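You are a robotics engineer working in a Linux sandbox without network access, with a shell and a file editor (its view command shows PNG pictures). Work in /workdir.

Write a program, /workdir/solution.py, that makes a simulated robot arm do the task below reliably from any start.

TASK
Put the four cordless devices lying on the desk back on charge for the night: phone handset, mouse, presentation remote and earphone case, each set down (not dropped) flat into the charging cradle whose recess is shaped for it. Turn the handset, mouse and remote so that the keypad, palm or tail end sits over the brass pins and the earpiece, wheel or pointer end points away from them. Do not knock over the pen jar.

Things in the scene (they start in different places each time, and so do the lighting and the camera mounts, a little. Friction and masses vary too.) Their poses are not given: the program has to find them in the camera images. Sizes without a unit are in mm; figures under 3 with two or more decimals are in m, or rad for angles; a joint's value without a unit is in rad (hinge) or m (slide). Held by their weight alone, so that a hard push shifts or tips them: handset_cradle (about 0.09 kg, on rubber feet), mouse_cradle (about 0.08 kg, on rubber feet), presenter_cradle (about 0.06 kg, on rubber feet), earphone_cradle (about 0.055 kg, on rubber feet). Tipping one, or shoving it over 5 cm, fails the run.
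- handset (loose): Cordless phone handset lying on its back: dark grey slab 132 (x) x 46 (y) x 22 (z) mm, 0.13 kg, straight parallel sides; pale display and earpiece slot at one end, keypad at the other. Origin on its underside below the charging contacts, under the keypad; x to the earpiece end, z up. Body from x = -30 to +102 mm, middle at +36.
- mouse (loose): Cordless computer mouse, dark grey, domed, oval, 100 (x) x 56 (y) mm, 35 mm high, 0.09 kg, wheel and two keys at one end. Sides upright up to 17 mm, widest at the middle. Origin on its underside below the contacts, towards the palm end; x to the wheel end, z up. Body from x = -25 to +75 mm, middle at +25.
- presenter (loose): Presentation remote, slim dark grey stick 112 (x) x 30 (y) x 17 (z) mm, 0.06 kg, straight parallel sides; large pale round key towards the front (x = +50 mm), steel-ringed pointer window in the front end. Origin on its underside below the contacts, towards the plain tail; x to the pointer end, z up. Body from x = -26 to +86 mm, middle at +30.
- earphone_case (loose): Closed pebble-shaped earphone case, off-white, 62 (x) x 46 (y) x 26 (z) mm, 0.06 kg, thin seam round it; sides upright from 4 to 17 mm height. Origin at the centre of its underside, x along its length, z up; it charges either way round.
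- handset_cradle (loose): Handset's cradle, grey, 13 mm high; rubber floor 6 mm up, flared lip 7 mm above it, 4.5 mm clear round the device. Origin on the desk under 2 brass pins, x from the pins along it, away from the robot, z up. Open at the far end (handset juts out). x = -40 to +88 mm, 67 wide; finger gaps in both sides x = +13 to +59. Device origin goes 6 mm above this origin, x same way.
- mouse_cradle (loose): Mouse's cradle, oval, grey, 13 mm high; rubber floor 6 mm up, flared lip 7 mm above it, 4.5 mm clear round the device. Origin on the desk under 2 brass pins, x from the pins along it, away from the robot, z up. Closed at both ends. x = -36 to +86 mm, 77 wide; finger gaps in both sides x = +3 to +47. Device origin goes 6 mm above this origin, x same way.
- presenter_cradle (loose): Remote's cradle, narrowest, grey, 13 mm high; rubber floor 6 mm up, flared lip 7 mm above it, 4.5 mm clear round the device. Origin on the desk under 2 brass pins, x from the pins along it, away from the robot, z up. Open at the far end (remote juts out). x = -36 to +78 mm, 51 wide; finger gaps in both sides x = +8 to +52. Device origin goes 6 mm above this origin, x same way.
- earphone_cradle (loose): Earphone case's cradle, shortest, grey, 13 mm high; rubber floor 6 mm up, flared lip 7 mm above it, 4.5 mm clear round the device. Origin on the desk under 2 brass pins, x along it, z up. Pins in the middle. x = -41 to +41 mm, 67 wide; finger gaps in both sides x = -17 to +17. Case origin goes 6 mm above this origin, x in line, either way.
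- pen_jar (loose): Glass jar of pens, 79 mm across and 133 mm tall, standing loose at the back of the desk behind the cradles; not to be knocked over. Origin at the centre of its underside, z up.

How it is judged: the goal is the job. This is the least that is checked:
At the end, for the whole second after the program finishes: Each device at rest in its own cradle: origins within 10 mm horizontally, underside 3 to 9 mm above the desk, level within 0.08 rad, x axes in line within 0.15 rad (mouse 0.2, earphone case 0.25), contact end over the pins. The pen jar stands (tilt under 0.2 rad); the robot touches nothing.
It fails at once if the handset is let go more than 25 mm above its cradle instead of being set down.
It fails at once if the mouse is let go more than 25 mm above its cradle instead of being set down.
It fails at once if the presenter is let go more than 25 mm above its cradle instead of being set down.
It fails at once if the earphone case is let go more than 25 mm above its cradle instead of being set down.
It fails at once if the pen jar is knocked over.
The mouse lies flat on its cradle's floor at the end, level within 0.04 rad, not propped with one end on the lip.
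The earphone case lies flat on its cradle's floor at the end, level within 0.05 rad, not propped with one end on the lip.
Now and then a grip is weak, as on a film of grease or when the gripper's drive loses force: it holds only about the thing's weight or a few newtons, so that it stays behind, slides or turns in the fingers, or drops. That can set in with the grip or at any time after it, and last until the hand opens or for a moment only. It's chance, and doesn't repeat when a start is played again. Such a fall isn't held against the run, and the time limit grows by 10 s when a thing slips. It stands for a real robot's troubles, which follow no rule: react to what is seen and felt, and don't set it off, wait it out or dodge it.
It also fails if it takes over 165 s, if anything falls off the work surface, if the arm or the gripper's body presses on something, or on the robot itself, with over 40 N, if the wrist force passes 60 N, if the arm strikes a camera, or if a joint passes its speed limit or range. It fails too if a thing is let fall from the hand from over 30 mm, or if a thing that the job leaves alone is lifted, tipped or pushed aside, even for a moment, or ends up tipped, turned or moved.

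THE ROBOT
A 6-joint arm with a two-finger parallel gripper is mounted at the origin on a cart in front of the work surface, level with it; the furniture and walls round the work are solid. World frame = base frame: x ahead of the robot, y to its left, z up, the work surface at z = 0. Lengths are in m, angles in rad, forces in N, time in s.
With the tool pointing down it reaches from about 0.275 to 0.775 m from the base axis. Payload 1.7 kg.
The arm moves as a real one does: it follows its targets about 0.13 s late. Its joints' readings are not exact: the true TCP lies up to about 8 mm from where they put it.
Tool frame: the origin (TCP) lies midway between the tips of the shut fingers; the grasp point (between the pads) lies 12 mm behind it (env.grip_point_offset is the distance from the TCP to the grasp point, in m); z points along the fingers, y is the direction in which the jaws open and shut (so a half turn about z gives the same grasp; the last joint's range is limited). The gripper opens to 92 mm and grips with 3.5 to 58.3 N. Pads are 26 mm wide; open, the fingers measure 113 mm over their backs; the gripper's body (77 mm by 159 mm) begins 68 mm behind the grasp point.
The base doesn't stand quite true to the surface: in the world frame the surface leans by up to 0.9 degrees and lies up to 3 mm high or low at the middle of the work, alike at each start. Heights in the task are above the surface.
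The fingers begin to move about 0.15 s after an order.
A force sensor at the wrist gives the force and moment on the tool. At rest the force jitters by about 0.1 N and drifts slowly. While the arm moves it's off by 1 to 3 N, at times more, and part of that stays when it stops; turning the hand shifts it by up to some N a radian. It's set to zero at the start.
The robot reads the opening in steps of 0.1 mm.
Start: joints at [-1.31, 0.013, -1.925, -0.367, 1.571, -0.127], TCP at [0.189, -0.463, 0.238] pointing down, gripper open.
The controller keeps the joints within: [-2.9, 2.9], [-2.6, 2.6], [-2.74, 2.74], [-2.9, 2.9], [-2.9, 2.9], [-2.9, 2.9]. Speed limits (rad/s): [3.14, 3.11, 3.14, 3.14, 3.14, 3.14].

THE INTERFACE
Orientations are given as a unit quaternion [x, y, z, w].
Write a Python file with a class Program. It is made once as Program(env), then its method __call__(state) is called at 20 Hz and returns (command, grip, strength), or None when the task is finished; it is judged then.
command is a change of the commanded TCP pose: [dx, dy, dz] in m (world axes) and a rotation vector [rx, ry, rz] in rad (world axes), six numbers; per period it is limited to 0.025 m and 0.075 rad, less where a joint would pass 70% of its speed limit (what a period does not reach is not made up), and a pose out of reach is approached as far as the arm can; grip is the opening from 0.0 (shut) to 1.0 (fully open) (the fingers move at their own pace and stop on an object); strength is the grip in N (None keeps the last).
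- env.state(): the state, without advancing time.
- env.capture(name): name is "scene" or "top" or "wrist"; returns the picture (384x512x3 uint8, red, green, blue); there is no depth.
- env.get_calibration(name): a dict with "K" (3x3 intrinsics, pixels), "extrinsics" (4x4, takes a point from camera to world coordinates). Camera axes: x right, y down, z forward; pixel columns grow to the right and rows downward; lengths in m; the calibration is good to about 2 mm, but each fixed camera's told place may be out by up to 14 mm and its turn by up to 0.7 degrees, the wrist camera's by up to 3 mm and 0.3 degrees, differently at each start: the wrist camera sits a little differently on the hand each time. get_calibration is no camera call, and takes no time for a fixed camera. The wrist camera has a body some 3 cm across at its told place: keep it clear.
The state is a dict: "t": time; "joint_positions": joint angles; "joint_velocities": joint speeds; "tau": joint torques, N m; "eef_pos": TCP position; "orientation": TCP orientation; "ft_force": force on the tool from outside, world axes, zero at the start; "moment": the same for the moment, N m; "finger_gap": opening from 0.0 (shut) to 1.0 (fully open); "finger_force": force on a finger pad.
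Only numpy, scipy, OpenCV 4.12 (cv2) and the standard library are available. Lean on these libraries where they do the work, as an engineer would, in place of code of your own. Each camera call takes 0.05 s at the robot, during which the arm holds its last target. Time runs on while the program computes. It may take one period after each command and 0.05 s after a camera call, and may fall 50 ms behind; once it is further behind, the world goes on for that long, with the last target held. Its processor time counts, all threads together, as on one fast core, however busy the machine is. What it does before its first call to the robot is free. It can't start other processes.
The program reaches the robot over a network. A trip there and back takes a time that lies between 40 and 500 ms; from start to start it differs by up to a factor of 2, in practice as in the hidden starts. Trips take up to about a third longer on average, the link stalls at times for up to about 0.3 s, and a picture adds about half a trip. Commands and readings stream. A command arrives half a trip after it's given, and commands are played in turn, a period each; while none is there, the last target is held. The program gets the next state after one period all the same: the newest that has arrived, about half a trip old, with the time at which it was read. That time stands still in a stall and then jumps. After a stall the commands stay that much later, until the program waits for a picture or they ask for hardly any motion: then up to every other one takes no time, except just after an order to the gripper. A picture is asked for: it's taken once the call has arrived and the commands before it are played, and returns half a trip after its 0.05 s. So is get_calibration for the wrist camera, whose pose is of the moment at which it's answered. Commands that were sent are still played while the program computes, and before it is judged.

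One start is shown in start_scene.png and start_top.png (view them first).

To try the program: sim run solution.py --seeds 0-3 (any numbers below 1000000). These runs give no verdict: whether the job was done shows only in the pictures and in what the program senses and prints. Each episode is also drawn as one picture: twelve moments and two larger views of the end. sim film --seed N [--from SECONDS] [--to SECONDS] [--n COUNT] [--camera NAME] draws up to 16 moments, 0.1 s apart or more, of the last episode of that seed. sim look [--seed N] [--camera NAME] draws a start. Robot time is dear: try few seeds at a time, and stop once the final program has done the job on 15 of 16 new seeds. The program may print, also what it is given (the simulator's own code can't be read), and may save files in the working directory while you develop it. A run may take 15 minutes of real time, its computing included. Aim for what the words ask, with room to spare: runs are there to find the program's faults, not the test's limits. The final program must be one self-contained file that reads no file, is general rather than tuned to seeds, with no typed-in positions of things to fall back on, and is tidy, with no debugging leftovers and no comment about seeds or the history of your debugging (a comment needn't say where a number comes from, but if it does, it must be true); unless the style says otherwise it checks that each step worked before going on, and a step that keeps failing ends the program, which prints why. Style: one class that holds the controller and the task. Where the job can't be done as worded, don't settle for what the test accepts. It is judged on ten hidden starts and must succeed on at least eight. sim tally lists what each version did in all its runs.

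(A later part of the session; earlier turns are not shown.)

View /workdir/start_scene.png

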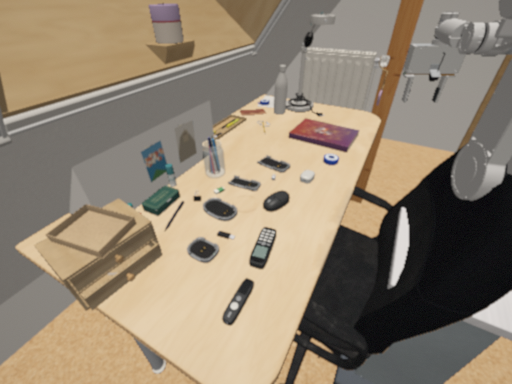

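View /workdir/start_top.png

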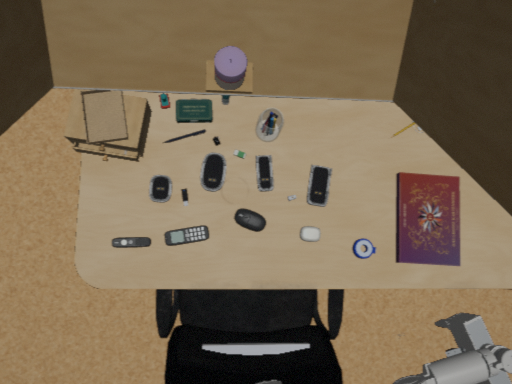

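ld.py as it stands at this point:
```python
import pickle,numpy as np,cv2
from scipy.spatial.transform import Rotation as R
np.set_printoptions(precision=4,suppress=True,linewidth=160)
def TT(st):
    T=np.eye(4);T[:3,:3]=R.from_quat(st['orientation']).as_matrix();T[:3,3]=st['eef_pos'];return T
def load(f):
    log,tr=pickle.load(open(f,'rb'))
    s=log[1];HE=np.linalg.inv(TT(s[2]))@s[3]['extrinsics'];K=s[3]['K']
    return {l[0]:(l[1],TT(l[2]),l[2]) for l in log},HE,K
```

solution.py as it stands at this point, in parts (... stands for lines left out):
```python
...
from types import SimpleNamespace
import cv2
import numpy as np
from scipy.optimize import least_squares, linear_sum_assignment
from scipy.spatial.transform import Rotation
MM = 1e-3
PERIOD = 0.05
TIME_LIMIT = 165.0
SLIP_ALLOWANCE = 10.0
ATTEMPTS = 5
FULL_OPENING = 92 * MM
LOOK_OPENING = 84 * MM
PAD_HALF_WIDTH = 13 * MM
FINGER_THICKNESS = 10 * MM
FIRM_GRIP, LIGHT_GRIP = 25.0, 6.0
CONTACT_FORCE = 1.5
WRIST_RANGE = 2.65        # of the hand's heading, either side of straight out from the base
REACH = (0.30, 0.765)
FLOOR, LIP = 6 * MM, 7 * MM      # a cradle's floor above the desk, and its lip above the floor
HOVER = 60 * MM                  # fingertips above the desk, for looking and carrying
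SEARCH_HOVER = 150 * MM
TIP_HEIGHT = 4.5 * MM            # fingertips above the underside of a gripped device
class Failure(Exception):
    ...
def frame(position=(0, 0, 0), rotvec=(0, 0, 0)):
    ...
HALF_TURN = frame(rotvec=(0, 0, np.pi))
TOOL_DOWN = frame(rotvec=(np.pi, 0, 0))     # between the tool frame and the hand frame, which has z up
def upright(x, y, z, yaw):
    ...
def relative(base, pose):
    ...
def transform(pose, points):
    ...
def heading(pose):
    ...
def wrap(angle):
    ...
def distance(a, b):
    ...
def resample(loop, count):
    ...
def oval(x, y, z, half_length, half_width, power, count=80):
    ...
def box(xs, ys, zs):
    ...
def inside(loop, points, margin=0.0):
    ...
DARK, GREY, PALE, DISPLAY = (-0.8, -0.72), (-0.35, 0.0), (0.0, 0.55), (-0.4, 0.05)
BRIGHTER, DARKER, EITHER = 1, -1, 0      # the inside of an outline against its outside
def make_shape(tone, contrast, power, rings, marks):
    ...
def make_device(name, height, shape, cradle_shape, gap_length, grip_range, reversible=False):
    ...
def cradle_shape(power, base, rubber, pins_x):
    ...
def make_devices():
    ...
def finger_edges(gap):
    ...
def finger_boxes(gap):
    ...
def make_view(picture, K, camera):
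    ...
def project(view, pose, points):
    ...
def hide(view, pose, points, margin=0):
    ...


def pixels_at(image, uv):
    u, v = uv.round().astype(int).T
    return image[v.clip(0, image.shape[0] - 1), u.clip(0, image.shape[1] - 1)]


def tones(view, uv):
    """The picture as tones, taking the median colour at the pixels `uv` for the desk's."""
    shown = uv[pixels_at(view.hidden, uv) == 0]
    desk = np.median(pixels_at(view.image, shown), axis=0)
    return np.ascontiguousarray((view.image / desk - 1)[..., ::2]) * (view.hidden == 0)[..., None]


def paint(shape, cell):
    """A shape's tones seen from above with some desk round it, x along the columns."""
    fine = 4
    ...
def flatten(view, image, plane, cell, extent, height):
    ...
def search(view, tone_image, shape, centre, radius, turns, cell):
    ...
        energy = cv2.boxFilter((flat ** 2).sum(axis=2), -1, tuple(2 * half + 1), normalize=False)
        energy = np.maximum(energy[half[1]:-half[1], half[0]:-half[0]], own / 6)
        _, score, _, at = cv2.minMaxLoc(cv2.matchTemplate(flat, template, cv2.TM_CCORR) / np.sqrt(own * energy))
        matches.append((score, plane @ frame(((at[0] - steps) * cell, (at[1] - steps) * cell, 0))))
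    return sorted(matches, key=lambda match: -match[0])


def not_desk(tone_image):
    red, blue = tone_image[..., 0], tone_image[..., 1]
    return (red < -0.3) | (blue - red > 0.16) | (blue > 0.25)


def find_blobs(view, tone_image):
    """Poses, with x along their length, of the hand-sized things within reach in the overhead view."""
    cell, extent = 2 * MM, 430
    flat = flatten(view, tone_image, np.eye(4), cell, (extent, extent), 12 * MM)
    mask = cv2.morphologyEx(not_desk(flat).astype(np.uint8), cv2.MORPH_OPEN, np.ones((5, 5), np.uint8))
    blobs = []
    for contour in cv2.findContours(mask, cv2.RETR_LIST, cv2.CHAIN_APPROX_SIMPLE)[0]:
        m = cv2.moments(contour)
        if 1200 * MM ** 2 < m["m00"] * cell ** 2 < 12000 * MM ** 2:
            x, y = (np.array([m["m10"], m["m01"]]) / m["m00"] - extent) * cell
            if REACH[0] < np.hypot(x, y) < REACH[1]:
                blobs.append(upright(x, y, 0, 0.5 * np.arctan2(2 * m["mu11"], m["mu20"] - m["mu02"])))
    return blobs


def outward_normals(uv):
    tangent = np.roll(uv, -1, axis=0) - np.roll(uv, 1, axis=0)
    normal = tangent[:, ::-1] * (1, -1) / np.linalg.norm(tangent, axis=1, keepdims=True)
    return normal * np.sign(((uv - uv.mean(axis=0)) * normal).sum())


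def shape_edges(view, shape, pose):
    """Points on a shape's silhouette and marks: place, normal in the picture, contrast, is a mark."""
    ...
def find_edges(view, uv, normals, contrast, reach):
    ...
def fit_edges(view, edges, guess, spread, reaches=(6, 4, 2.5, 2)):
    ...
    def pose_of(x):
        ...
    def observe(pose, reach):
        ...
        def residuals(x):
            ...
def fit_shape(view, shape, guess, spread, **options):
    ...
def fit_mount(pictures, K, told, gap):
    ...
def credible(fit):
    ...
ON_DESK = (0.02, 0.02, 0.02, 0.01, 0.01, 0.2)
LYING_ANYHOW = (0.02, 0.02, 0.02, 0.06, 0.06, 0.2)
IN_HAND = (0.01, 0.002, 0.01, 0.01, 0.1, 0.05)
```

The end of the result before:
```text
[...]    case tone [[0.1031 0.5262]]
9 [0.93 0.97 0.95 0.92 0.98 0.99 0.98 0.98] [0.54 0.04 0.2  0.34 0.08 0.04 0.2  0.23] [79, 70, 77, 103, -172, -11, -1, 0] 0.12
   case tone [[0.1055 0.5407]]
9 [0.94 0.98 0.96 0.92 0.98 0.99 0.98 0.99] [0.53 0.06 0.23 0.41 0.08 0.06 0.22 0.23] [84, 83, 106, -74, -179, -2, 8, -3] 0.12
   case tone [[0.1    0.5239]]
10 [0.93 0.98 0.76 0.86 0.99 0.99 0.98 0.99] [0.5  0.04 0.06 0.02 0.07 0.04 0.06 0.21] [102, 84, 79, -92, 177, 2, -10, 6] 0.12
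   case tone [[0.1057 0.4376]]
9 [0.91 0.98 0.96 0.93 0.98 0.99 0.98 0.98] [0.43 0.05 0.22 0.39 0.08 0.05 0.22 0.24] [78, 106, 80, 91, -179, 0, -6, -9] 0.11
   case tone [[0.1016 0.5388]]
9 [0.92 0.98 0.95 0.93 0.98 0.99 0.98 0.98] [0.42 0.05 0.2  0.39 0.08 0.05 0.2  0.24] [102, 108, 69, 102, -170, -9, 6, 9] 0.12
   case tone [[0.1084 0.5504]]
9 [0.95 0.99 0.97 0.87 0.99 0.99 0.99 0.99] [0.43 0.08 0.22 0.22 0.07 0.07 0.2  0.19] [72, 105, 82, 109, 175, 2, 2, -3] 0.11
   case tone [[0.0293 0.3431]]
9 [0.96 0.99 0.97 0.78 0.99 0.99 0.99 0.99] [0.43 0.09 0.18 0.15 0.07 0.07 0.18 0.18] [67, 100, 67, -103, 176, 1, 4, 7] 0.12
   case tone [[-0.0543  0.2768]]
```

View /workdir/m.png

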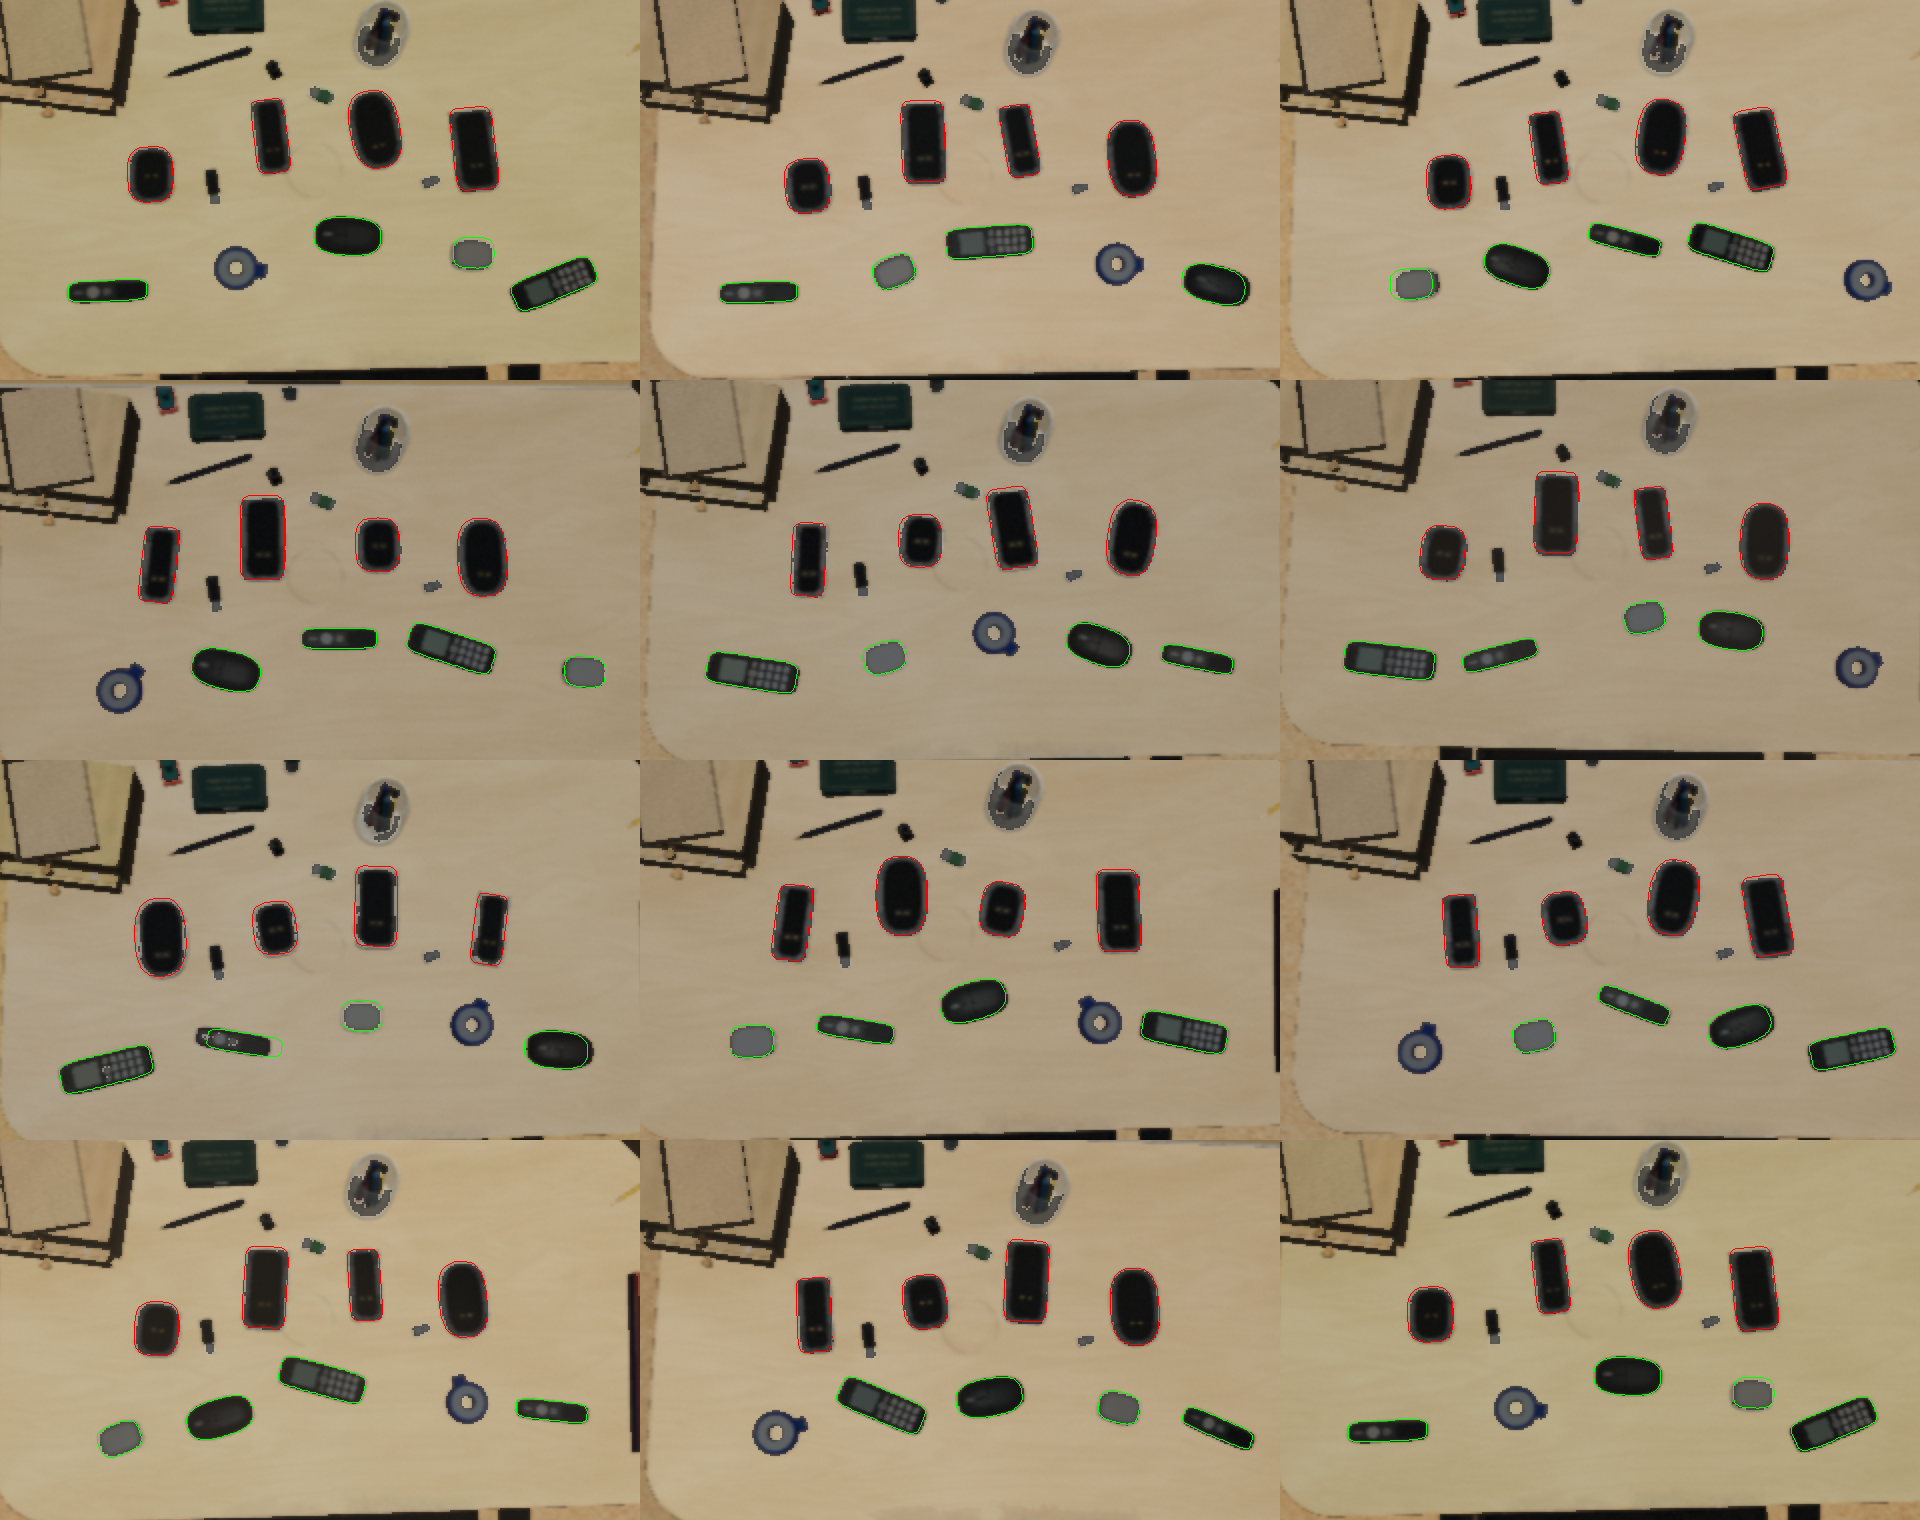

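```bash
cd /workdir; python3 - <<'E'
s=open('solution.py').read()
s=s.replace('''    mask = cv2.morphologyEx(not_desk(flat).astype(np.uint8), cv2.MORPH_OPEN, np.ones((5, 5), np.uint8))
''','''    mask = binary_fill_holes(not_desk(flat) & in_reach).astype(np.uint8)
''') if False else s
a=s.index("def not_desk");b=s.index("def outward_normals")
s=s[:a]+'''def not_desk(tone_image):
    red, blue = tone_image[..., 0], tone_image[..., 1]
    return (red < -0.25) | (blue - red > 0.15) | (blue > 0.25)


def find_blobs(view, tone_image):
    """Poses, with x along their length, of the hand-sized things within reach in the overhead view."""
    cell, extent = 2 * MM, 430
    mask = not_desk(flatten(view, tone_image, np.eye(4), cell, (extent, extent), 12 * MM)).astype(np.uint8)
    for operation in (cv2.MORPH_CLOSE, cv2.MORPH_OPEN):
        mask = cv2.morphologyEx(mask, operation, np.ones((5, 5), np.uint8))
    contours, family = cv2.findContours(mask, cv2.RETR_CCOMP, cv2.CHAIN_APPROX_SIMPLE)
    blobs = []
    for contour, (_, _, _, parent) in zip(contours, family[0]):
        m = cv2.moments(contour)
        if parent < 0 and 1200 * MM ** 2 < m["m00"] * cell ** 2 < 12000 * MM ** 2:
            x, y = (np.array([m["m10"], m["m01"]]) / m["m00"] - extent) * cell
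            if REACH[0] < np.hypot(x, y) < REACH[1] and x > 0:
                blobs.append(upright(x, y, 0, 0.5 * np.arctan2(2 * m["mu11"], m["mu20"] - m["mu02"])))
    return blobs


'''+s[b:]
s=s.replace('''def tones(view, uv):
    """The picture as tones, taking the median colour at the pixels `uv` for the desk's."""
    shown = uv[pixels_at(view.hidden, uv) == 0]
    desk = np.median(pixels_at(view.image, shown), axis=0)
''','''def tones(view, centre, radius):
    """The picture as tones. The desk's colour is the commonest among the bright ones round `centre`."""
    span = np.linspace(-radius, radius, 30)
    uv = project(view, centre, box(span, span, [0]))
    colours = pixels_at(view.image, uv[pixels_at(view.hidden, uv) == 0])
    desk = np.median(colours[colours[:, 0] > 0.7 * np.percentile(colours[:, 0], 80)], axis=0)
''').replace("is the commonest among the bright ones","is the median of the brighter ones")
s=s.rstrip()+'''


def locate(view, shape, near, radius, turns, spread):
    """Fits a shape that lies somewhere round the pose `near`, trying the likeliest matches."""
    cell = 1.5 * MM if radius < 0.05 else 2.5 * MM
    matches = search(view, tones(view, near, 0.12), shape, near, radius, turns, cell)
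    best = matches[0][1]
    starts = [best] + [pose for _, pose in matches[:8] if distance(pose, best) > 15 * MM
                       or abs(wrap(heading(pose) - heading(best))) > 0.6][:2]
    fits = [fit_shape(view, shape, start, spread) for start in starts]
    return max(fits, key=lambda fit: fit.support + fit.mark_support)


NEAR_TURNS = np.array([-0.16, -0.08, 0, 0.08, 0.16])
ALL_TURNS = np.linspace(0, 2 * np.pi, 40, endpoint=False)


# ------------------------------------------------------------------------------------------------
# The controller and the task. Steps are generators that yield one command a period.
# ------------------------------------------------------------------------------------------------

class Program:
    def __init__(self, env):
        self.env = env
        self.devices = make_devices()
        self.state = env.state()
        self.target = self.hand_reading()      # x, y, z, heading of the hand, which always points down
        self.opening, self.strength = LOOK_OPENING, FIRM_GRIP
        self.K = self.mount = None             # the wrist camera's intrinsics and pose in the hand frame
        self.desk_z = 0.0
        self.held_gap = self.lost_at = None
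        self.deadline = TIME_LIMIT
        self.steps = self.job()

    def __call__(self, state):
        self.state = state
        if self.held_gap is not None and self.lost_at is None and self.gap() < self.held_gap - 8 * MM:
            self.lost_at = self.hand()
        try:
            step = next(self.steps)
        except StopIteration:
            return None
        except Failure as reason:
            self.say(f"giving up: {reason}")
            return None
        self.target = self.target + step
        return [*step[:3], 0.0, 0.0, step[3]], float(np.clip(self.opening / FULL_OPENING, 0, 1)), self.strength

    def say(self, text):
        print(f"{self.state['t']:6.1f} s  {text}")

    # Senses -------------------------------------------------------------------------------------

    def hand(self):
        tool = frame(self.state["eef_pos"], Rotation.from_quat(self.state["orientation"]).as_rotvec())
        return tool @ TOOL_DOWN

    def hand_reading(self):
        return np.r_[self.state["eef_pos"], heading(self.hand())]

    def gap(self):
        return self.state["finger_gap"] * FULL_OPENING

    def snapshot(self):
        """A wrist picture with the hand's pose and the fingers' gap."""
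        picture = self.env.capture("wrist")
        self.state = self.env.state()
        return picture, self.hand(), self.gap()

    def wrist_view(self, picture, hand, gap):
        view = make_view(picture, self.K, hand @ self.mount)
        for corners in finger_boxes(gap):
            view = hide(view, hand, corners)
        return view

    # Motion -------------------------------------------------------------------------------------

    def wait(self, seconds, until=lambda: False):
        """Holds still until the condition is met or the time is up, and tells which."""
        for _ in range(round(seconds / PERIOD)):
            if until():
                return True
            yield np.zeros(4)
        return until()

    def move(self, *goals, speed=0.35):
        """Moves smoothly to the last of some (x, y, z, heading), rounding the corners at the others."""
        steps, start, here = np.zeros((0, 4)), 0, self.target
        for goal in goals:
            leg = np.asarray(goal) - here
            seconds = max(np.pi / 2 * np.linalg.norm(leg[:3]) / speed, np.pi / 2 * abs(leg[3]) / 1.3,
                          np.sqrt(np.linalg.norm(leg[:3]) / 0.12), 0.2)
            count = int(np.ceil(seconds / PERIOD))
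            shares = -0.5 * np.diff(np.cos(np.linspace(0, np.pi, count + 1)))
            start = max(len(steps) - min(count, len(steps) - start) // 3, 0)
            steps = np.vstack([steps, np.zeros((start + count - len(steps), 4))])
            steps[start:] += shares[:, None] * leg
            here = here + leg
        yield from steps

    def settle(self):
        """Waits until the arm rests at its target, and makes up for any motion that it left out."""
        def error():
            difference = self.target - self.hand_reading()
            return np.r_[difference[:3], wrap(difference[3])]

        def resting():
            return (np.linalg.norm(error() * (1, 1, 1, 0.1)) < 1.2 * MM
                    and np.abs(self.state["joint_velocities"]).max() < 0.008)

        for _ in range(3):
            if (yield from self.wait(2.5, resting)):
                return
            goal, self.target = self.target, self.target - error()
            yield from self.move(goal, speed=0.1)
        raise Failure("the arm does not reach its target")

    def hand_goal(self, pose, z):
        """The hand over a pose at height z, lined up with it as far as the wrist turns."""
        x, y = pose[:2, 3] * np.clip(np.hypot(*pose[:2, 3]), *REACH) / np.hypot(*pose[:2, 3])
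        bearing = np.arctan2(y, x)
        return np.array([x, y, z, bearing + np.clip(wrap(heading(pose) - bearing), -WRIST_RANGE, WRIST_RANGE)])

    def travel(self, goal):
        """Moves to a goal, rising first if the hand is lower than that or than the hovering height."""
        clear = min(goal[2], self.desk_z + HOVER)
        lift = [np.r_[self.target[:2], clear, self.target[3]]] if self.target[2] < clear - 10 * MM else []
        yield from self.move(*lift, goal)

    def open_to(self, opening):
        self.held_gap = None
        self.opening, self.strength = min(opening, FULL_OPENING), FIRM_GRIP
        if not (yield from self.wait(3.0, lambda: abs(self.gap() - self.opening) < 2 * MM)):
            raise Failure("the fingers do not open")

    def look_at(self, pose, hover=HOVER):
        """Takes a snapshot with the empty hand at rest over a pose."""
        self.opening = LOOK_OPENING
        yield from self.travel(self.hand_goal(pose, self.desk_z + hover))
        yield from self.settle()
        return self.snapshot()

    # Finding things -----------------------------------------------------------------------------

    def survey(self):
        """Rough poses of all devices and cradles from the overhead camera."""
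        calibration = self.env.get_calibration("top")
        view = make_view(self.env.capture("top"), calibration["K"], calibration["extrinsics"])
        tone_image = tones(view, frame((np.mean(REACH), 0, 0)), 0.2)
        things = self.devices + [device.cradle for device in self.devices]
        blobs = find_blobs(view, tone_image)
        if len(blobs) < len(things):
            raise Failure(f"the overhead camera shows only {len(blobs)} things")
        turns = np.r_[NEAR_TURNS[::2], NEAR_TURNS[::2] + np.pi]
        matches = [[search(view, tone_image, thing.shape, blob, 14 * MM, turns, 2 * MM)[0] for blob in blobs]
                   for thing in things]
        _, choice = linear_sum_assignment([[score for score, _ in row] for row in matches], maximize=True)
        for thing, row, index in zip(things, matches, choice):
            score, thing.pose = row[index]
            if score < 0.5:
                raise Failure(f"the overhead camera does not show the {thing.name}")
        for cradle in things[len(self.devices):]:
            if cradle.pose[:2, 0] @ cradle.pose[:2, 3] < 0:      # cradles point away from the robot
                cradle.pose = cradle.pose @ HALF_TURN @ frame((-2 * cradle.shape.outline[:, 0].mean(), 0, 0))
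            cradle.pose[2, 3] = FLOOR

    def measure_cradles(self):
        """Looks at each cradle from close by; the same pictures correct the wrist camera's mount."""
        calibration = self.env.get_calibration("wrist")
        self.state = self.env.state()
        self.K, told = calibration["K"], relative(self.hand(), calibration["extrinsics"])
        cradles = sorted((device.cradle for device in self.devices), key=lambda cradle: cradle.pose[1, 3])
        yield from self.move(self.hand_goal(cradles[0].pose, SEARCH_HOVER), speed=0.45)
        shots = []
        for cradle in cradles:
            shots.append((yield from self.look_at(cradle.pose)))
        self.mount, support = fit_mount([shot[0] for shot in shots], self.K, told, shots[-1][2])
        if support < 0.7:
            raise Failure("the wrist camera does not show the fingers where they should be")
        shifts = []
        for cradle, shot in zip(cradles, shots):
            rough = cradle.pose
            fit = locate(self.wrist_view(*shot), cradle.shape, rough, 45 * MM, NEAR_TURNS, ON_DESK)
            cradle.pose, cradle.stale = fit.pose, not credible(fit)
            shifts.append(fit.pose[:3, 3] - rough[:3, 3])
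        shift = np.median(shifts, axis=0)
        self.desk_z = shift[2]
        for device in self.devices:
            device.pose = frame(shift) @ device.pose

    def remeasure(self, cradle, view):
        """Updates a cradle's pose from a view in which devices may cover some of it."""
        for device in self.devices:
            view = hide(view, device.pose, device.shape.body, margin=3)
        fit = fit_shape(view, cradle.shape, cradle.pose, (0.01, 0.01, 0.0005, 0.003, 0.003, 0.1),
                        reaches=(10, 6, 4, 2))
        if fit.support > 0.4:
            cradle.pose, cradle.stale = fit.pose, False

    def refind_cradle(self, cradle):
        """Looks again at a cradle that may have been shifted."""
        view = self.wrist_view(*(yield from self.look_at(cradle.pose)))
        fit = locate(view, cradle.shape, cradle.pose, 45 * MM, 2 * NEAR_TURNS, ON_DESK)
        if credible(fit) and fit.mark_support > 0.8:
            cradle.pose, cradle.stale = fit.pose, False
        else:
            self.remeasure(cradle, view)
        if cradle.stale:
            raise Failure(f"cannot make out the {cradle.name}")

    def inspect(self, device):
        """Measures a device's pose from straight above it, searching more widely if need be."""
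        for _ in range(5):
            if device.reversible and abs(wrap(heading(device.pose) - self.target[3])) > np.pi / 2:
                device.pose = device.pose @ HALF_TURN
            shot = yield from self.look_at(device.pose, SEARCH_HOVER if device.lost else HOVER)
            view = self.wrist_view(*shot)
            if device.lost:
                fit = locate(view, device.shape, device.pose, 0.12, ALL_TURNS, LYING_ANYHOW)
            else:
                fit = locate(view, device.shape, device.pose, 25 * MM, NEAR_TURNS, LYING_ANYHOW)
            if not credible(fit):
                if device.lost:
                    break
                device.lost = True
                continue
            near = not device.lost and distance(fit.pose, shot[1]) < 20 * MM
            device.pose, device.lost = fit.pose, False
            if near:
                return view
        raise Failure(f"cannot find the {device.name} lying face up")

    def see_hold(self, device, expected):
        """The device's pose in the hand frame, or None if it is not in the hand."""
        picture, _, gap = self.snapshot()
        if gap < device.width - 8 * MM:
            return None
        view = self.wrist_view(picture, np.eye(4), gap)
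        best = None
        for drop, pitch in ((0, 0), (6, 0), (0, 0.25), (0, -0.25), (6, 0.5), (6, -0.5), (12, 0)):
            start = frame((0, 0, -drop * MM), (0, pitch, 0)) @ expected
            fit = fit_shape(view, device.shape, start, IN_HAND, reaches=(10, 5, 2.5, 2))
            if best is None or fit.support > best.support:
                best = fit
            if best.support > 0.75:
                break
        return best.pose if best.support > 0.4 else expected

    def seated(self, device):
        """Whether the device lies flat and within the clearance of its recess."""
        offset = relative(device.cradle.pose, device.pose)
        if device.reversible and offset[0, 0] < 0:
            offset = offset @ HALF_TURN
        length = device.shape.outline[:, 0].max()
        ends = np.array([(-length, 0, 0), (length, 0, 0)])
        miss = np.abs(transform(offset, ends) - ends).max(axis=0)
        return bool((miss < np.array([3.5, 4.0, 4.5]) * MM).all())

    # Handling -----------------------------------------------------------------------------------

    def obstacle_height(self, device, view, tone_image, points):
        """Height of whatever lies under some points beside the device."""
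        uv = project(view, np.eye(4), points)
        covered = not_desk(pixels_at(tone_image, uv))
        height = np.where(covered, 2 * LIP, 0.0) + points[:, 2]
        for other in self.devices:
            local = transform(np.linalg.inv(other.cradle.pose), points)
            if np.abs(local[:, :2]).max(axis=1).min() < 0.1:
                on = inside(other.cradle.shape.outline, local, 3 * MM)
                low = (np.abs(local[:, 0]) < other.cradle.half_gap - MM) | inside(other.shape.outline, local)
                height[on] = other.cradle.pose[2, 3] + np.where(low, 0, LIP)[on]
            if other is not device and distance(other.pose, device.pose) < 0.15:
                on = inside(other.shape.outline, transform(np.linalg.inv(other.pose), points), 3 * MM)
                height[on] = other.pose[2, 3] + other.height
        return height.max()

    def plan_grasp(self, device, view):
        """Hand goal and opening for a grasp near the middle with room for the fingers."""
        tone_image = tones(hide(view, device.pose, device.shape.body, margin=3), device.pose, 0.12)
        best = None
        for shift in sorted(np.arange(-device.grip_range, device.grip_range + MM, 6 * MM), key=abs):
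            grip = device.pose @ frame((shift, 0, 0))
            goal = self.hand_goal(grip, 0)
            footing = upright(*goal[:2], self.desk_z, goal[3])
            askew = abs(np.sin(heading(grip) - goal[3])) * 50 * MM
            for room in (9 * MM, 5 * MM, 3 * MM):
                opening = min(device.width + askew + 2 * room, FULL_OPENING)
                across = opening / 2 + np.linspace(0, FINGER_THICKNESS + MM, 4)
                along = np.linspace(-1, 1, 6) * (PAD_HALF_WIDTH + MM)
                fingers = transform(footing, box(along, np.r_[-across, across], [0]))
                obstacle = self.obstacle_height(device, view, tone_image, fingers) - grip[2, 3]
                in_gap = abs(shift) + PAD_HALF_WIDTH < device.cradle.half_gap - 2 * MM
                tip = max(TIP_HEIGHT if in_gap else LIP + 2 * MM, obstacle + 2.5 * MM)
                cost = tip + 0.1 * abs(shift) - 0.2 * room
                if best is None or cost < best.cost:
                    best = SimpleNamespace(cost=cost, tip=tip, opening=opening, wary=obstacle > 2 * MM,
                                           goal=goal + (0, 0, grip[2, 3] + tip, 0))
                if tip == TIP_HEIGHT:
                    return best
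        if best.tip > device.height - 2 * MM:
            raise Failure(f"there is no room for the fingers beside the {device.name}")
        return best

    def feel_down(self, z):
        """Lowers the open hand slowly to height z; backs off and tells if it meets something."""
        resting_force = self.state["ft_force"][2]
        while self.target[2] > z:
            if self.state["ft_force"][2] - resting_force > 2 * CONTACT_FORCE:
                yield from self.move(self.hand_reading() + (0, 0, MM, 0))
                return
            yield np.array([0, 0, -0.002 * PERIOD, 0])

    def pick(self, device, view):
        """Grips the device. Returns its pose in the hand frame, or None if the grip is no good."""
        grasp = self.plan_grasp(device, view)
        self.opening = grasp.opening
        over = np.r_[grasp.goal[:2], max(device.pose[2, 3] + device.height + 12 * MM, grasp.goal[2]), grasp.goal[3]]
        yield from self.move(np.r_[grasp.goal[:2], self.target[2], grasp.goal[3]], over)
        if grasp.wary:
            yield from self.settle()
            yield from self.move(grasp.goal + (0, 0, 3 * MM, 0), speed=0.03)
            yield from self.settle()
            yield from self.feel_down(grasp.goal[2])
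        else:
            yield from self.move(grasp.goal, speed=0.05)
        yield from self.settle()
        hold = relative(self.hand(), device.pose)
        self.opening = 0.0
        gripped = yield from self.wait(2.0, lambda: self.state["finger_force"] > 0.7 * FIRM_GRIP)
        if not gripped or abs(self.gap() - device.width) > 7 * MM:
            self.say(f"poor grip on the {device.name}")
            yield from self.open_to(grasp.opening)
            return None
        self.held_gap, self.lost_at = self.gap(), None
        pitch = np.arcsin(-hold[2, 0])
        return frame((hold[0, 3], 0, hold[2, 3]), (0, pitch, 0))

    def carrying_height(self, device, hold):
        hang = -transform(hold, device.shape.body)[:, 2].min()
        return self.desk_z + HOVER + max(hang - TIP_HEIGHT, 0)

    def set_down(self, device, hold, place):
        """Lowers the held device to a pose until it is felt to rest, and lets go."""
        # A tilted device pivots about the pads as it lands.
        pads = np.array([0, 0, 5 * MM])
        level = frame(pads, (0, np.arcsin(hold[2, 0]), 0)) @ frame(-pads) @ hold
        landing = upright(*place[:3, 3], heading(place)) @ np.linalg.inv(upright(*level[:3, 3], heading(level)))
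        goal = self.hand_goal(landing, landing[2, 3])
        in_gap = abs(level[0, 3]) + PAD_HALF_WIDTH < device.cradle.half_gap - MM
        lowest = place[2, 3] + 1.5 * MM + (0 if in_gap or place is not device.cradle.pose else LIP)
        hang = level[2, 3] - transform(hold, device.shape.body)[:, 2].min()
        # The fingers may close no further, so that they cannot end up on top of a device that falls out.
        self.opening, self.strength = self.gap() - 1.5 * MM, LIGHT_GRIP
        yield from self.move(np.r_[goal[:2], self.target[2], goal[3]], goal + (0, 0, LIP + 6 * MM + max(hang, 0), 0),
                             speed=0.1)
        yield from self.settle()
        hanging_force = self.state["ft_force"][2]

        def landed():
            return self.state["ft_force"][2] - hanging_force > CONTACT_FORCE

        for press in (0.8 * MM, 2.0 * MM, 3.2 * MM):
            yield from self.move(np.r_[goal[:2], max(goal[2] - press, lowest), goal[3]], speed=0.02)
            yield from self.wait(0.6)
            if (yield from self.wait(0.5, landed)) or self.state["finger_force"] < 0.3 * LIGHT_GRIP:
                break
        yield from self.open_to(device.width + 12 * MM)
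        device.pose = place

    def note_loss(self, device):
        """After a fall the device has to be searched for, and what lies near it may have shifted."""
        where = self.hand() if self.lost_at is None else self.lost_at
        self.say(f"the {device.name} slipped out of the hand")
        self.deadline += SLIP_ALLOWANCE
        device.pose, device.lost = upright(*where[:2, 3], self.desk_z, heading(where)), True
        for other in self.devices:
            if distance(other.cradle.pose, where) < 0.13:
                other.cradle.stale, other.done = True, False
        yield from self.open_to(LOOK_OPENING)

    def transfer(self, device, view):
        """One try at taking a device from where it lies to its cradle."""
        expected = yield from self.pick(device, view)
        if expected is None:
            return
        height = self.carrying_height(device, expected)
        yield from self.move(np.r_[self.target[:2], height, self.target[3]], speed=0.12)
        hold = self.see_hold(device, expected)
        if hold is not None:
            body = device.shape.body
            if np.abs(transform(hold, body) - transform(expected, body))[:, 2].max() > 7 * MM:
                self.say(f"the {device.name} has moved in the fingers; putting it back")
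                yield from self.set_down(device, hold, device.pose)
                return
            yield from self.move(self.hand_goal(device.cradle.pose @ frame((-hold[0, 3], 0, 0)), height))
            hold = self.see_hold(device, hold)
        if hold is None:
            yield from self.note_loss(device)
        else:
            yield from self.set_down(device, hold, device.cradle.pose)

    def charge(self, device):
        """Keeps trying until a picture shows the device seated in its cradle."""
        while True:
            if device.cradle.stale and not device.lost:
                yield from self.refind_cradle(device.cradle)
            view = yield from self.inspect(device)
            if distance(device.pose, device.cradle.pose) < 40 * MM:
                self.remeasure(device.cradle, view)
            if self.seated(device):
                self.say(f"the {device.name} is in its cradle")
                return
            if device.cradle.stale:
                continue
            if device.attempts == ATTEMPTS:
                raise Failure(f"the {device.name} is not in its cradle after {ATTEMPTS} tries")
            device.attempts += 1
            yield from self.transfer(device, view)

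    def job(self):
        self.survey()
        yield from self.measure_cradles()
        while waiting := [device for device in self.devices if not device.done]:
            device = min(waiting, key=lambda device: distance(device.pose, self.hand()))
            yield from self.charge(device)
            device.done = True
        self.say("all four devices are on charge")
'''
open('solution.py','w').write(s)
E
cat > devtail.txt <<'E'


# ---- development logging ----
import pickle as _pk, time as _tm
np.set_printoptions(precision=2, suppress=True, linewidth=170)
_LOG = dict(shots=[], tr=[], fits=[], top=None)
def _d(p): return np.r_[p[:3,3]*1000, np.degrees(Rotation.from_matrix(p[:3,:3]).as_euler('xyz'))]
_loc, _fm = locate, fit_mount
def locate(view, shape, near, *a):
    t=_tm.thread_time(); f=_loc(view, shape, near, *a)
    if VERB: print('      locate', _d(f.pose), 'sup %.2f %.2f  cpu %.2f'%(f.support, f.mark_support,_tm.thread_time()-t))
    _LOG['fits'].append((len(_LOG['shots'])-1, view.camera, f.pose, shape, f.support, f.mark_support)); return f
def fit_mount(p,K,told,g):
    m,s=_fm(p,K,told,g); print('      mount',(m-told)[:3,3]*1000,_d(relative(told,m))[3:],round(s,2)); _LOG['mount']=m; _LOG['K']=K; return m,s
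class _Env:
    def __init__(s,e): s.e=e
    def __getattr__(s,n): return getattr(s.e,n)
    def capture(s,n):
        im=s.e.capture(n)
        if n=='top': _LOG['top']=(im,s.e.get_calibration(n))
        else: _LOG['shots'].append((im,s.e.state()))
        return im
_P=Program
class Program(_P):
    def __init__(s,env): super().__init__(_Env(env)); s.fn='d/r_%d.pkl'%(_tm.time_ns()//10**6%10**9)
    def __call__(s,st):
        _LOG['tr'].append((st,s.target.copy(),s.opening,s.strength))
        try: r=super().__call__(st)
        except Exception:
            import traceback; print(traceback.format_exc()); r=None
        if r is None or st['t']>163 and len(_LOG['tr'])%20==0: _pk.dump(_LOG,open(s.fn,'wb')); print(s.fn)
        return r
    def see_hold(s,d,e):
        h=super().see_hold(d,e)
        if VERB or h is None or np.abs(_d(h)-_d(e)).max()>1.5: print('      hold',round(s.state['t'],1),d.name,_d(e),None if h is None else _d(h),round(s.gap()*1000,1),round(s.state['finger_force'],1))
        if h is not None: _LOG['fits'].append((len(_LOG['shots'])-1,s.mount,h,d.shape,0,0))
        return h
    def seated(s,d):
        r=super().seated(d)
        if distance(d.pose,d.cradle.pose)<.04: print('      seat',d.name,_d(relative(d.cradle.pose,d.pose)),r,'sup %.2f %.2f'%_LOG['fits'][-1][4:])
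        return r
    def plan_grasp(s,d,v):
        g=super().plan_grasp(d,v)
        if VERB or g.tip>TIP_HEIGHT or g.wary or g.opening<d.width+.017: print('      grasp',d.name,'tip %.1f open %.1f'%(g.tip*1000,g.opening*1000),g.wary,_d(relative(d.pose,upright(*g.goal))))
        return g
    def set_down(s,d,h,p):
        n=len(_LOG['tr']); yield from super().set_down(d,h,p)
        T=_LOG['tr'][n:]; f=np.array([t[0]['ft_force'] for t in T]); z=np.array([t[0]['eef_pos'][2] for t in T]); f0=np.median(f[10:30],0)
        pred=p[2,3]-h[2,3]; c=np.where((f[:,2]-f0[2]>1)&(z<pred+.009))[0]
        print('      down',d.name,'contact-pred',round((z[c[0]]-pred)*1000,2) if len(c) else None,'lowest cmd',round((min(t[1][2] for t in T)-pred)*1000,1),'Fmax',np.abs(f-f0).max(0),'grip',np.round(np.median([t[0]['finger_force'] for t in T[15:40]]),1),'dur',round(T[-1][0]['t']-T[0][0]['t'],1))
E
cat > mk.sh <<'E'
(cat solution.py devtail.txt; echo "VERB=${1:-0}") > dev.py
E
cat > t2.py <<'E'
from ld import *
import glob,time,sys
from solution import *
class Env:
    def state(s): return s.st
    def capture(s,n): return s.im
    def get_calibration(s,n): return s.c
def d6(p): return np.r_[p[:3,3]*1000, np.degrees(Rotation.from_matrix(p[:3,:3]).as_euler('xyz'))].round(2)
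for f in sorted(glob.glob('d/p2_*'))+['d/p1.pkl']:
    log,_=pickle.load(open(f,'rb'));e=Env();e.im,e.st,e.c=log[0][1:4];P=Program(e);t=time.time();P.survey()
    print([int(np.degrees(heading(x.pose))) for x in P.devices+[d.cradle for d in P.devices]],round(time.time()-t,2))
V3,HE,K=load('d/p3.pkl');V4,_,_=load('d/p4.pkl');P.K=K
P.mount,s=fit_mount([V3[n+'_0'][0] for n in('cp','ce','ch','cm')],K,TOOL_DOWN@HE,.09204);print(d6(P.mount)-d6(TOOL_DOWN@HE),s)
def shot(v): return v[0],v[1]@TOOL_DOWN,v[2]['finger_gap']*.092
for d,n,c in zip(P.devices,('hand','mouse','pres','ear'),('ch','cm','cp','ce')):
    t=time.time();f=locate(P.wrist_view(*shot(V3[c+'_0'])),d.cradle.shape,d.cradle.pose,.045,NEAR_TURNS,ON_DESK);d.cradle.pose=f.pose;print(c,d6(f.pose),round(f.support,2),round(f.mark_support,2),round(time.time()-t,2))
    for i,tu,r in((0,NEAR_TURNS,.04),(3,ALL_TURNS,.12)):
        t=time.time();f=locate(P.wrist_view(*shot(V3[n+'_%d'%i])),d.shape,d.pose,r,tu,LYING_ANYHOW);print(n,d6(f.pose),round(f.support,2),round(f.mark_support,2),round(time.time()-t,2))
        if i==0: dp=f.pose
    ex=relative(shot(V4[n+'_shut'])[1],dp);print('   exp',d6(ex));ex=frame((ex[0,3],0,ex[2,3]))
    for k in('lift','over','low','down'):
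        s=shot(V4[n+'_'+k]);t=time.time();f=fit_shape(P.wrist_view(s[0],np.eye(4),s[2]),d.shape,ex,IN_HAND,reaches=(10,5,2.5,2));print('   ',k,d6(f.pose),round(f.support,2),round(time.time()-t,2))
    print('   pred seat',d6(relative(d.cradle.pose,s[1]@ex)))
    v=P.wrist_view(*shot(V4[n+'_seat']));f=locate(v,d.shape,d.cradle.pose,.025,NEAR_TURNS,LYING_ANYHOW);d.pose=f.pose;c0=d.cradle.pose;P.remeasure(d.cradle,v)
    print('   seat',d6(relative(d.cradle.pose,f.pose)),round(f.support,2),round(f.mark_support,2),P.seated(d),'cradle moved',d6(relative(c0,d.cradle.pose)))
E
export OMP_NUM_THREADS=1 OPENCV_FOR_THREADS_NUM=1;python3 t2.py
```

```text
[110, 85, 91, -90, 4, 9, 6, 3] 0.33
[93, 76, 90, -69, 1, 3, 9, 6] 0.32
[71, 68, 73, 93, 9, -9, 7, 5] 0.32
[70, 73, 88, -95, 0, 0, -6, -2] 0.31
[79, 69, 77, 102, 8, -11, -1, -1] 0.31
[84, 83, 106, -74, 0, -2, 8, -3] 0.32
[102, 85, 78, -92, -2, 3, -10, 7] 0.32
[78, 105, 80, 91, 0, 0, -6, -9] 0.32
[102, 108, 69, 101, 9, -9, 6, 10] 0.32
[73, 104, 82, 109, -4, 2, 1, -3] 0.31
[67, 100, 66, -102, -3, 1, 5, 8] 0.32
[ 2.44  1.05 -1.43 -0.05 -0.23 -0.06] 1.0
ch [687.86 -16.5   -0.64   0.13   0.58  -2.74] 0.79 0.98 0.03
hand [482.23 198.39  -5.9    0.2   -0.21  67.73] 1.0 1.0 0.03
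hand [481.98 198.56  -5.79   0.31  -0.6   67.64] 1.0 1.0 0.13
   exp [ 1.9   0.04 -4.21  0.19 -0.15 -0.22]
    lift [ 2.08  0.17 -4.17  0.05 -0.18 -0.15] 1.0 0.01
    over [ 2.06  0.17 -4.14  0.05 -0.19 -0.15] 1.0 0.01
    low [ 2.06  0.17 -4.13  0.06 -0.19 -0.16] 1.0 0.01
    down [ 1.84  0.17 -3.9   0.09  0.34  0.07] 0.96 0.01
   pred seat [-0.09 -0.61 -0.59 -0.14 -0.8   0.17]
   seat [ 3.73 -0.47  0.56 -0.   -0.4   0.12] 0.9 1.0 False cradle moved [-3.59  0.06 -0.12  0.   -0.01  0.11]
cm [ 640.38 -184.12   -1.74    0.04    0.06    3.38] 0.82 1.0 0.03
mouse [497.92  38.67  -6.29   0.23   0.86 100.45] 0.98 0.83 0.03
mouse [497.75  39.01  -5.93   0.17  -1.1  100.25] 0.99 0.92 0.11
   exp [ 3.79 -0.54 -4.9   0.26  0.92 -0.05]
    lift [ 3.86  0.24 -4.52  0.06 -0.09  0.22] 0.98 0.02
    over [ 3.9   0.25 -4.45  0.04 -0.25  0.23] 0.95 0.01
    low [ 4.01  0.23 -4.32  0.02 -0.32  0.23] 0.9 0.01
    down [ 7.73  0.37 -0.22  0.1  -1.91  0.27] 0.62 0.01
   pred seat [ 2.28 -0.28 -0.18 -0.12 -0.3  -0.1 ]
   seat [ 4.11  0.19  4.44 -0.    5.1   0.17] 0.81 0.5 False cradle moved [ 0.81 -0.26 -0.08 -0.   -0.   -0.17]
cp [627.7  302.91   0.91   0.02   0.33   5.06] 0.82 0.98 0.03
pres [ 455.06 -309.43   -8.91   -0.01   -0.16   67.08] 0.99 1.0 0.02
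pres [ 455.09 -309.14   -8.08    0.49   -0.62   67.08] 1.0 1.0 0.12
   exp [ 2.14  0.16 -7.45  0.02 -0.09 -0.09]
    lift [ 2.1   0.15 -7.15 -0.1  -0.08 -0.03] 1.0 0.01
    over [ 2.14  0.14 -7.06 -0.12 -0.15 -0.01] 0.98 0.01
    low [ 2.18  0.14 -6.85 -0.15 -0.16 -0.05] 0.9 0.01
    down [ 1.82  0.1  -6.57 -0.18  1.31  0.03] 0.71 0.01
   pred seat [-0.41  0.16 -0.86  0.01 -0.54  0.08]
   seat [-1.07  0.07  0.54 -0.25  0.28 -0.1 ] 0.53 1.0 True cradle moved [ 0.66  0.35  0.41 -0.    0.05  0.18]
ce [640.61 137.64   0.39  -0.01  -0.44   8.93] 0.85 1.0 0.03
ear [ 483.38 -154.69   -6.67    0.4     0.41 -104.95] 1.0 1.0 0.02
ear [ 483.22 -154.78   -5.9    -1.21   -0.67 -104.66] 1.0 1.0 0.1
   exp [  3.26  -0.31  -5.23   0.38   0.33 179.97]
    lift [ 2.92  0.12 -5.92 -0.09  0.68  0.08] 1.0 0.01
    over [ 3.11  0.12 -5.71 -0.04  0.14  0.12] 0.91 0.01
    low [ 2.74  0.08 -6.25  0.06  1.21  0.17] 0.96 0.01
    down [ 5.44 -0.85 -0.08 -0.3  -3.64  1.08] 0.68 0.02
   pred seat [ 1.81 -0.36  0.08 -0.01  0.2  -0.21]
   seat [-1.78 -1.74  2.51 -3.94  3.87  2.38] 0.65 1.0 False cradle moved [ 0.73  0.06  0.2   0.   -0.01 -0.07]
```

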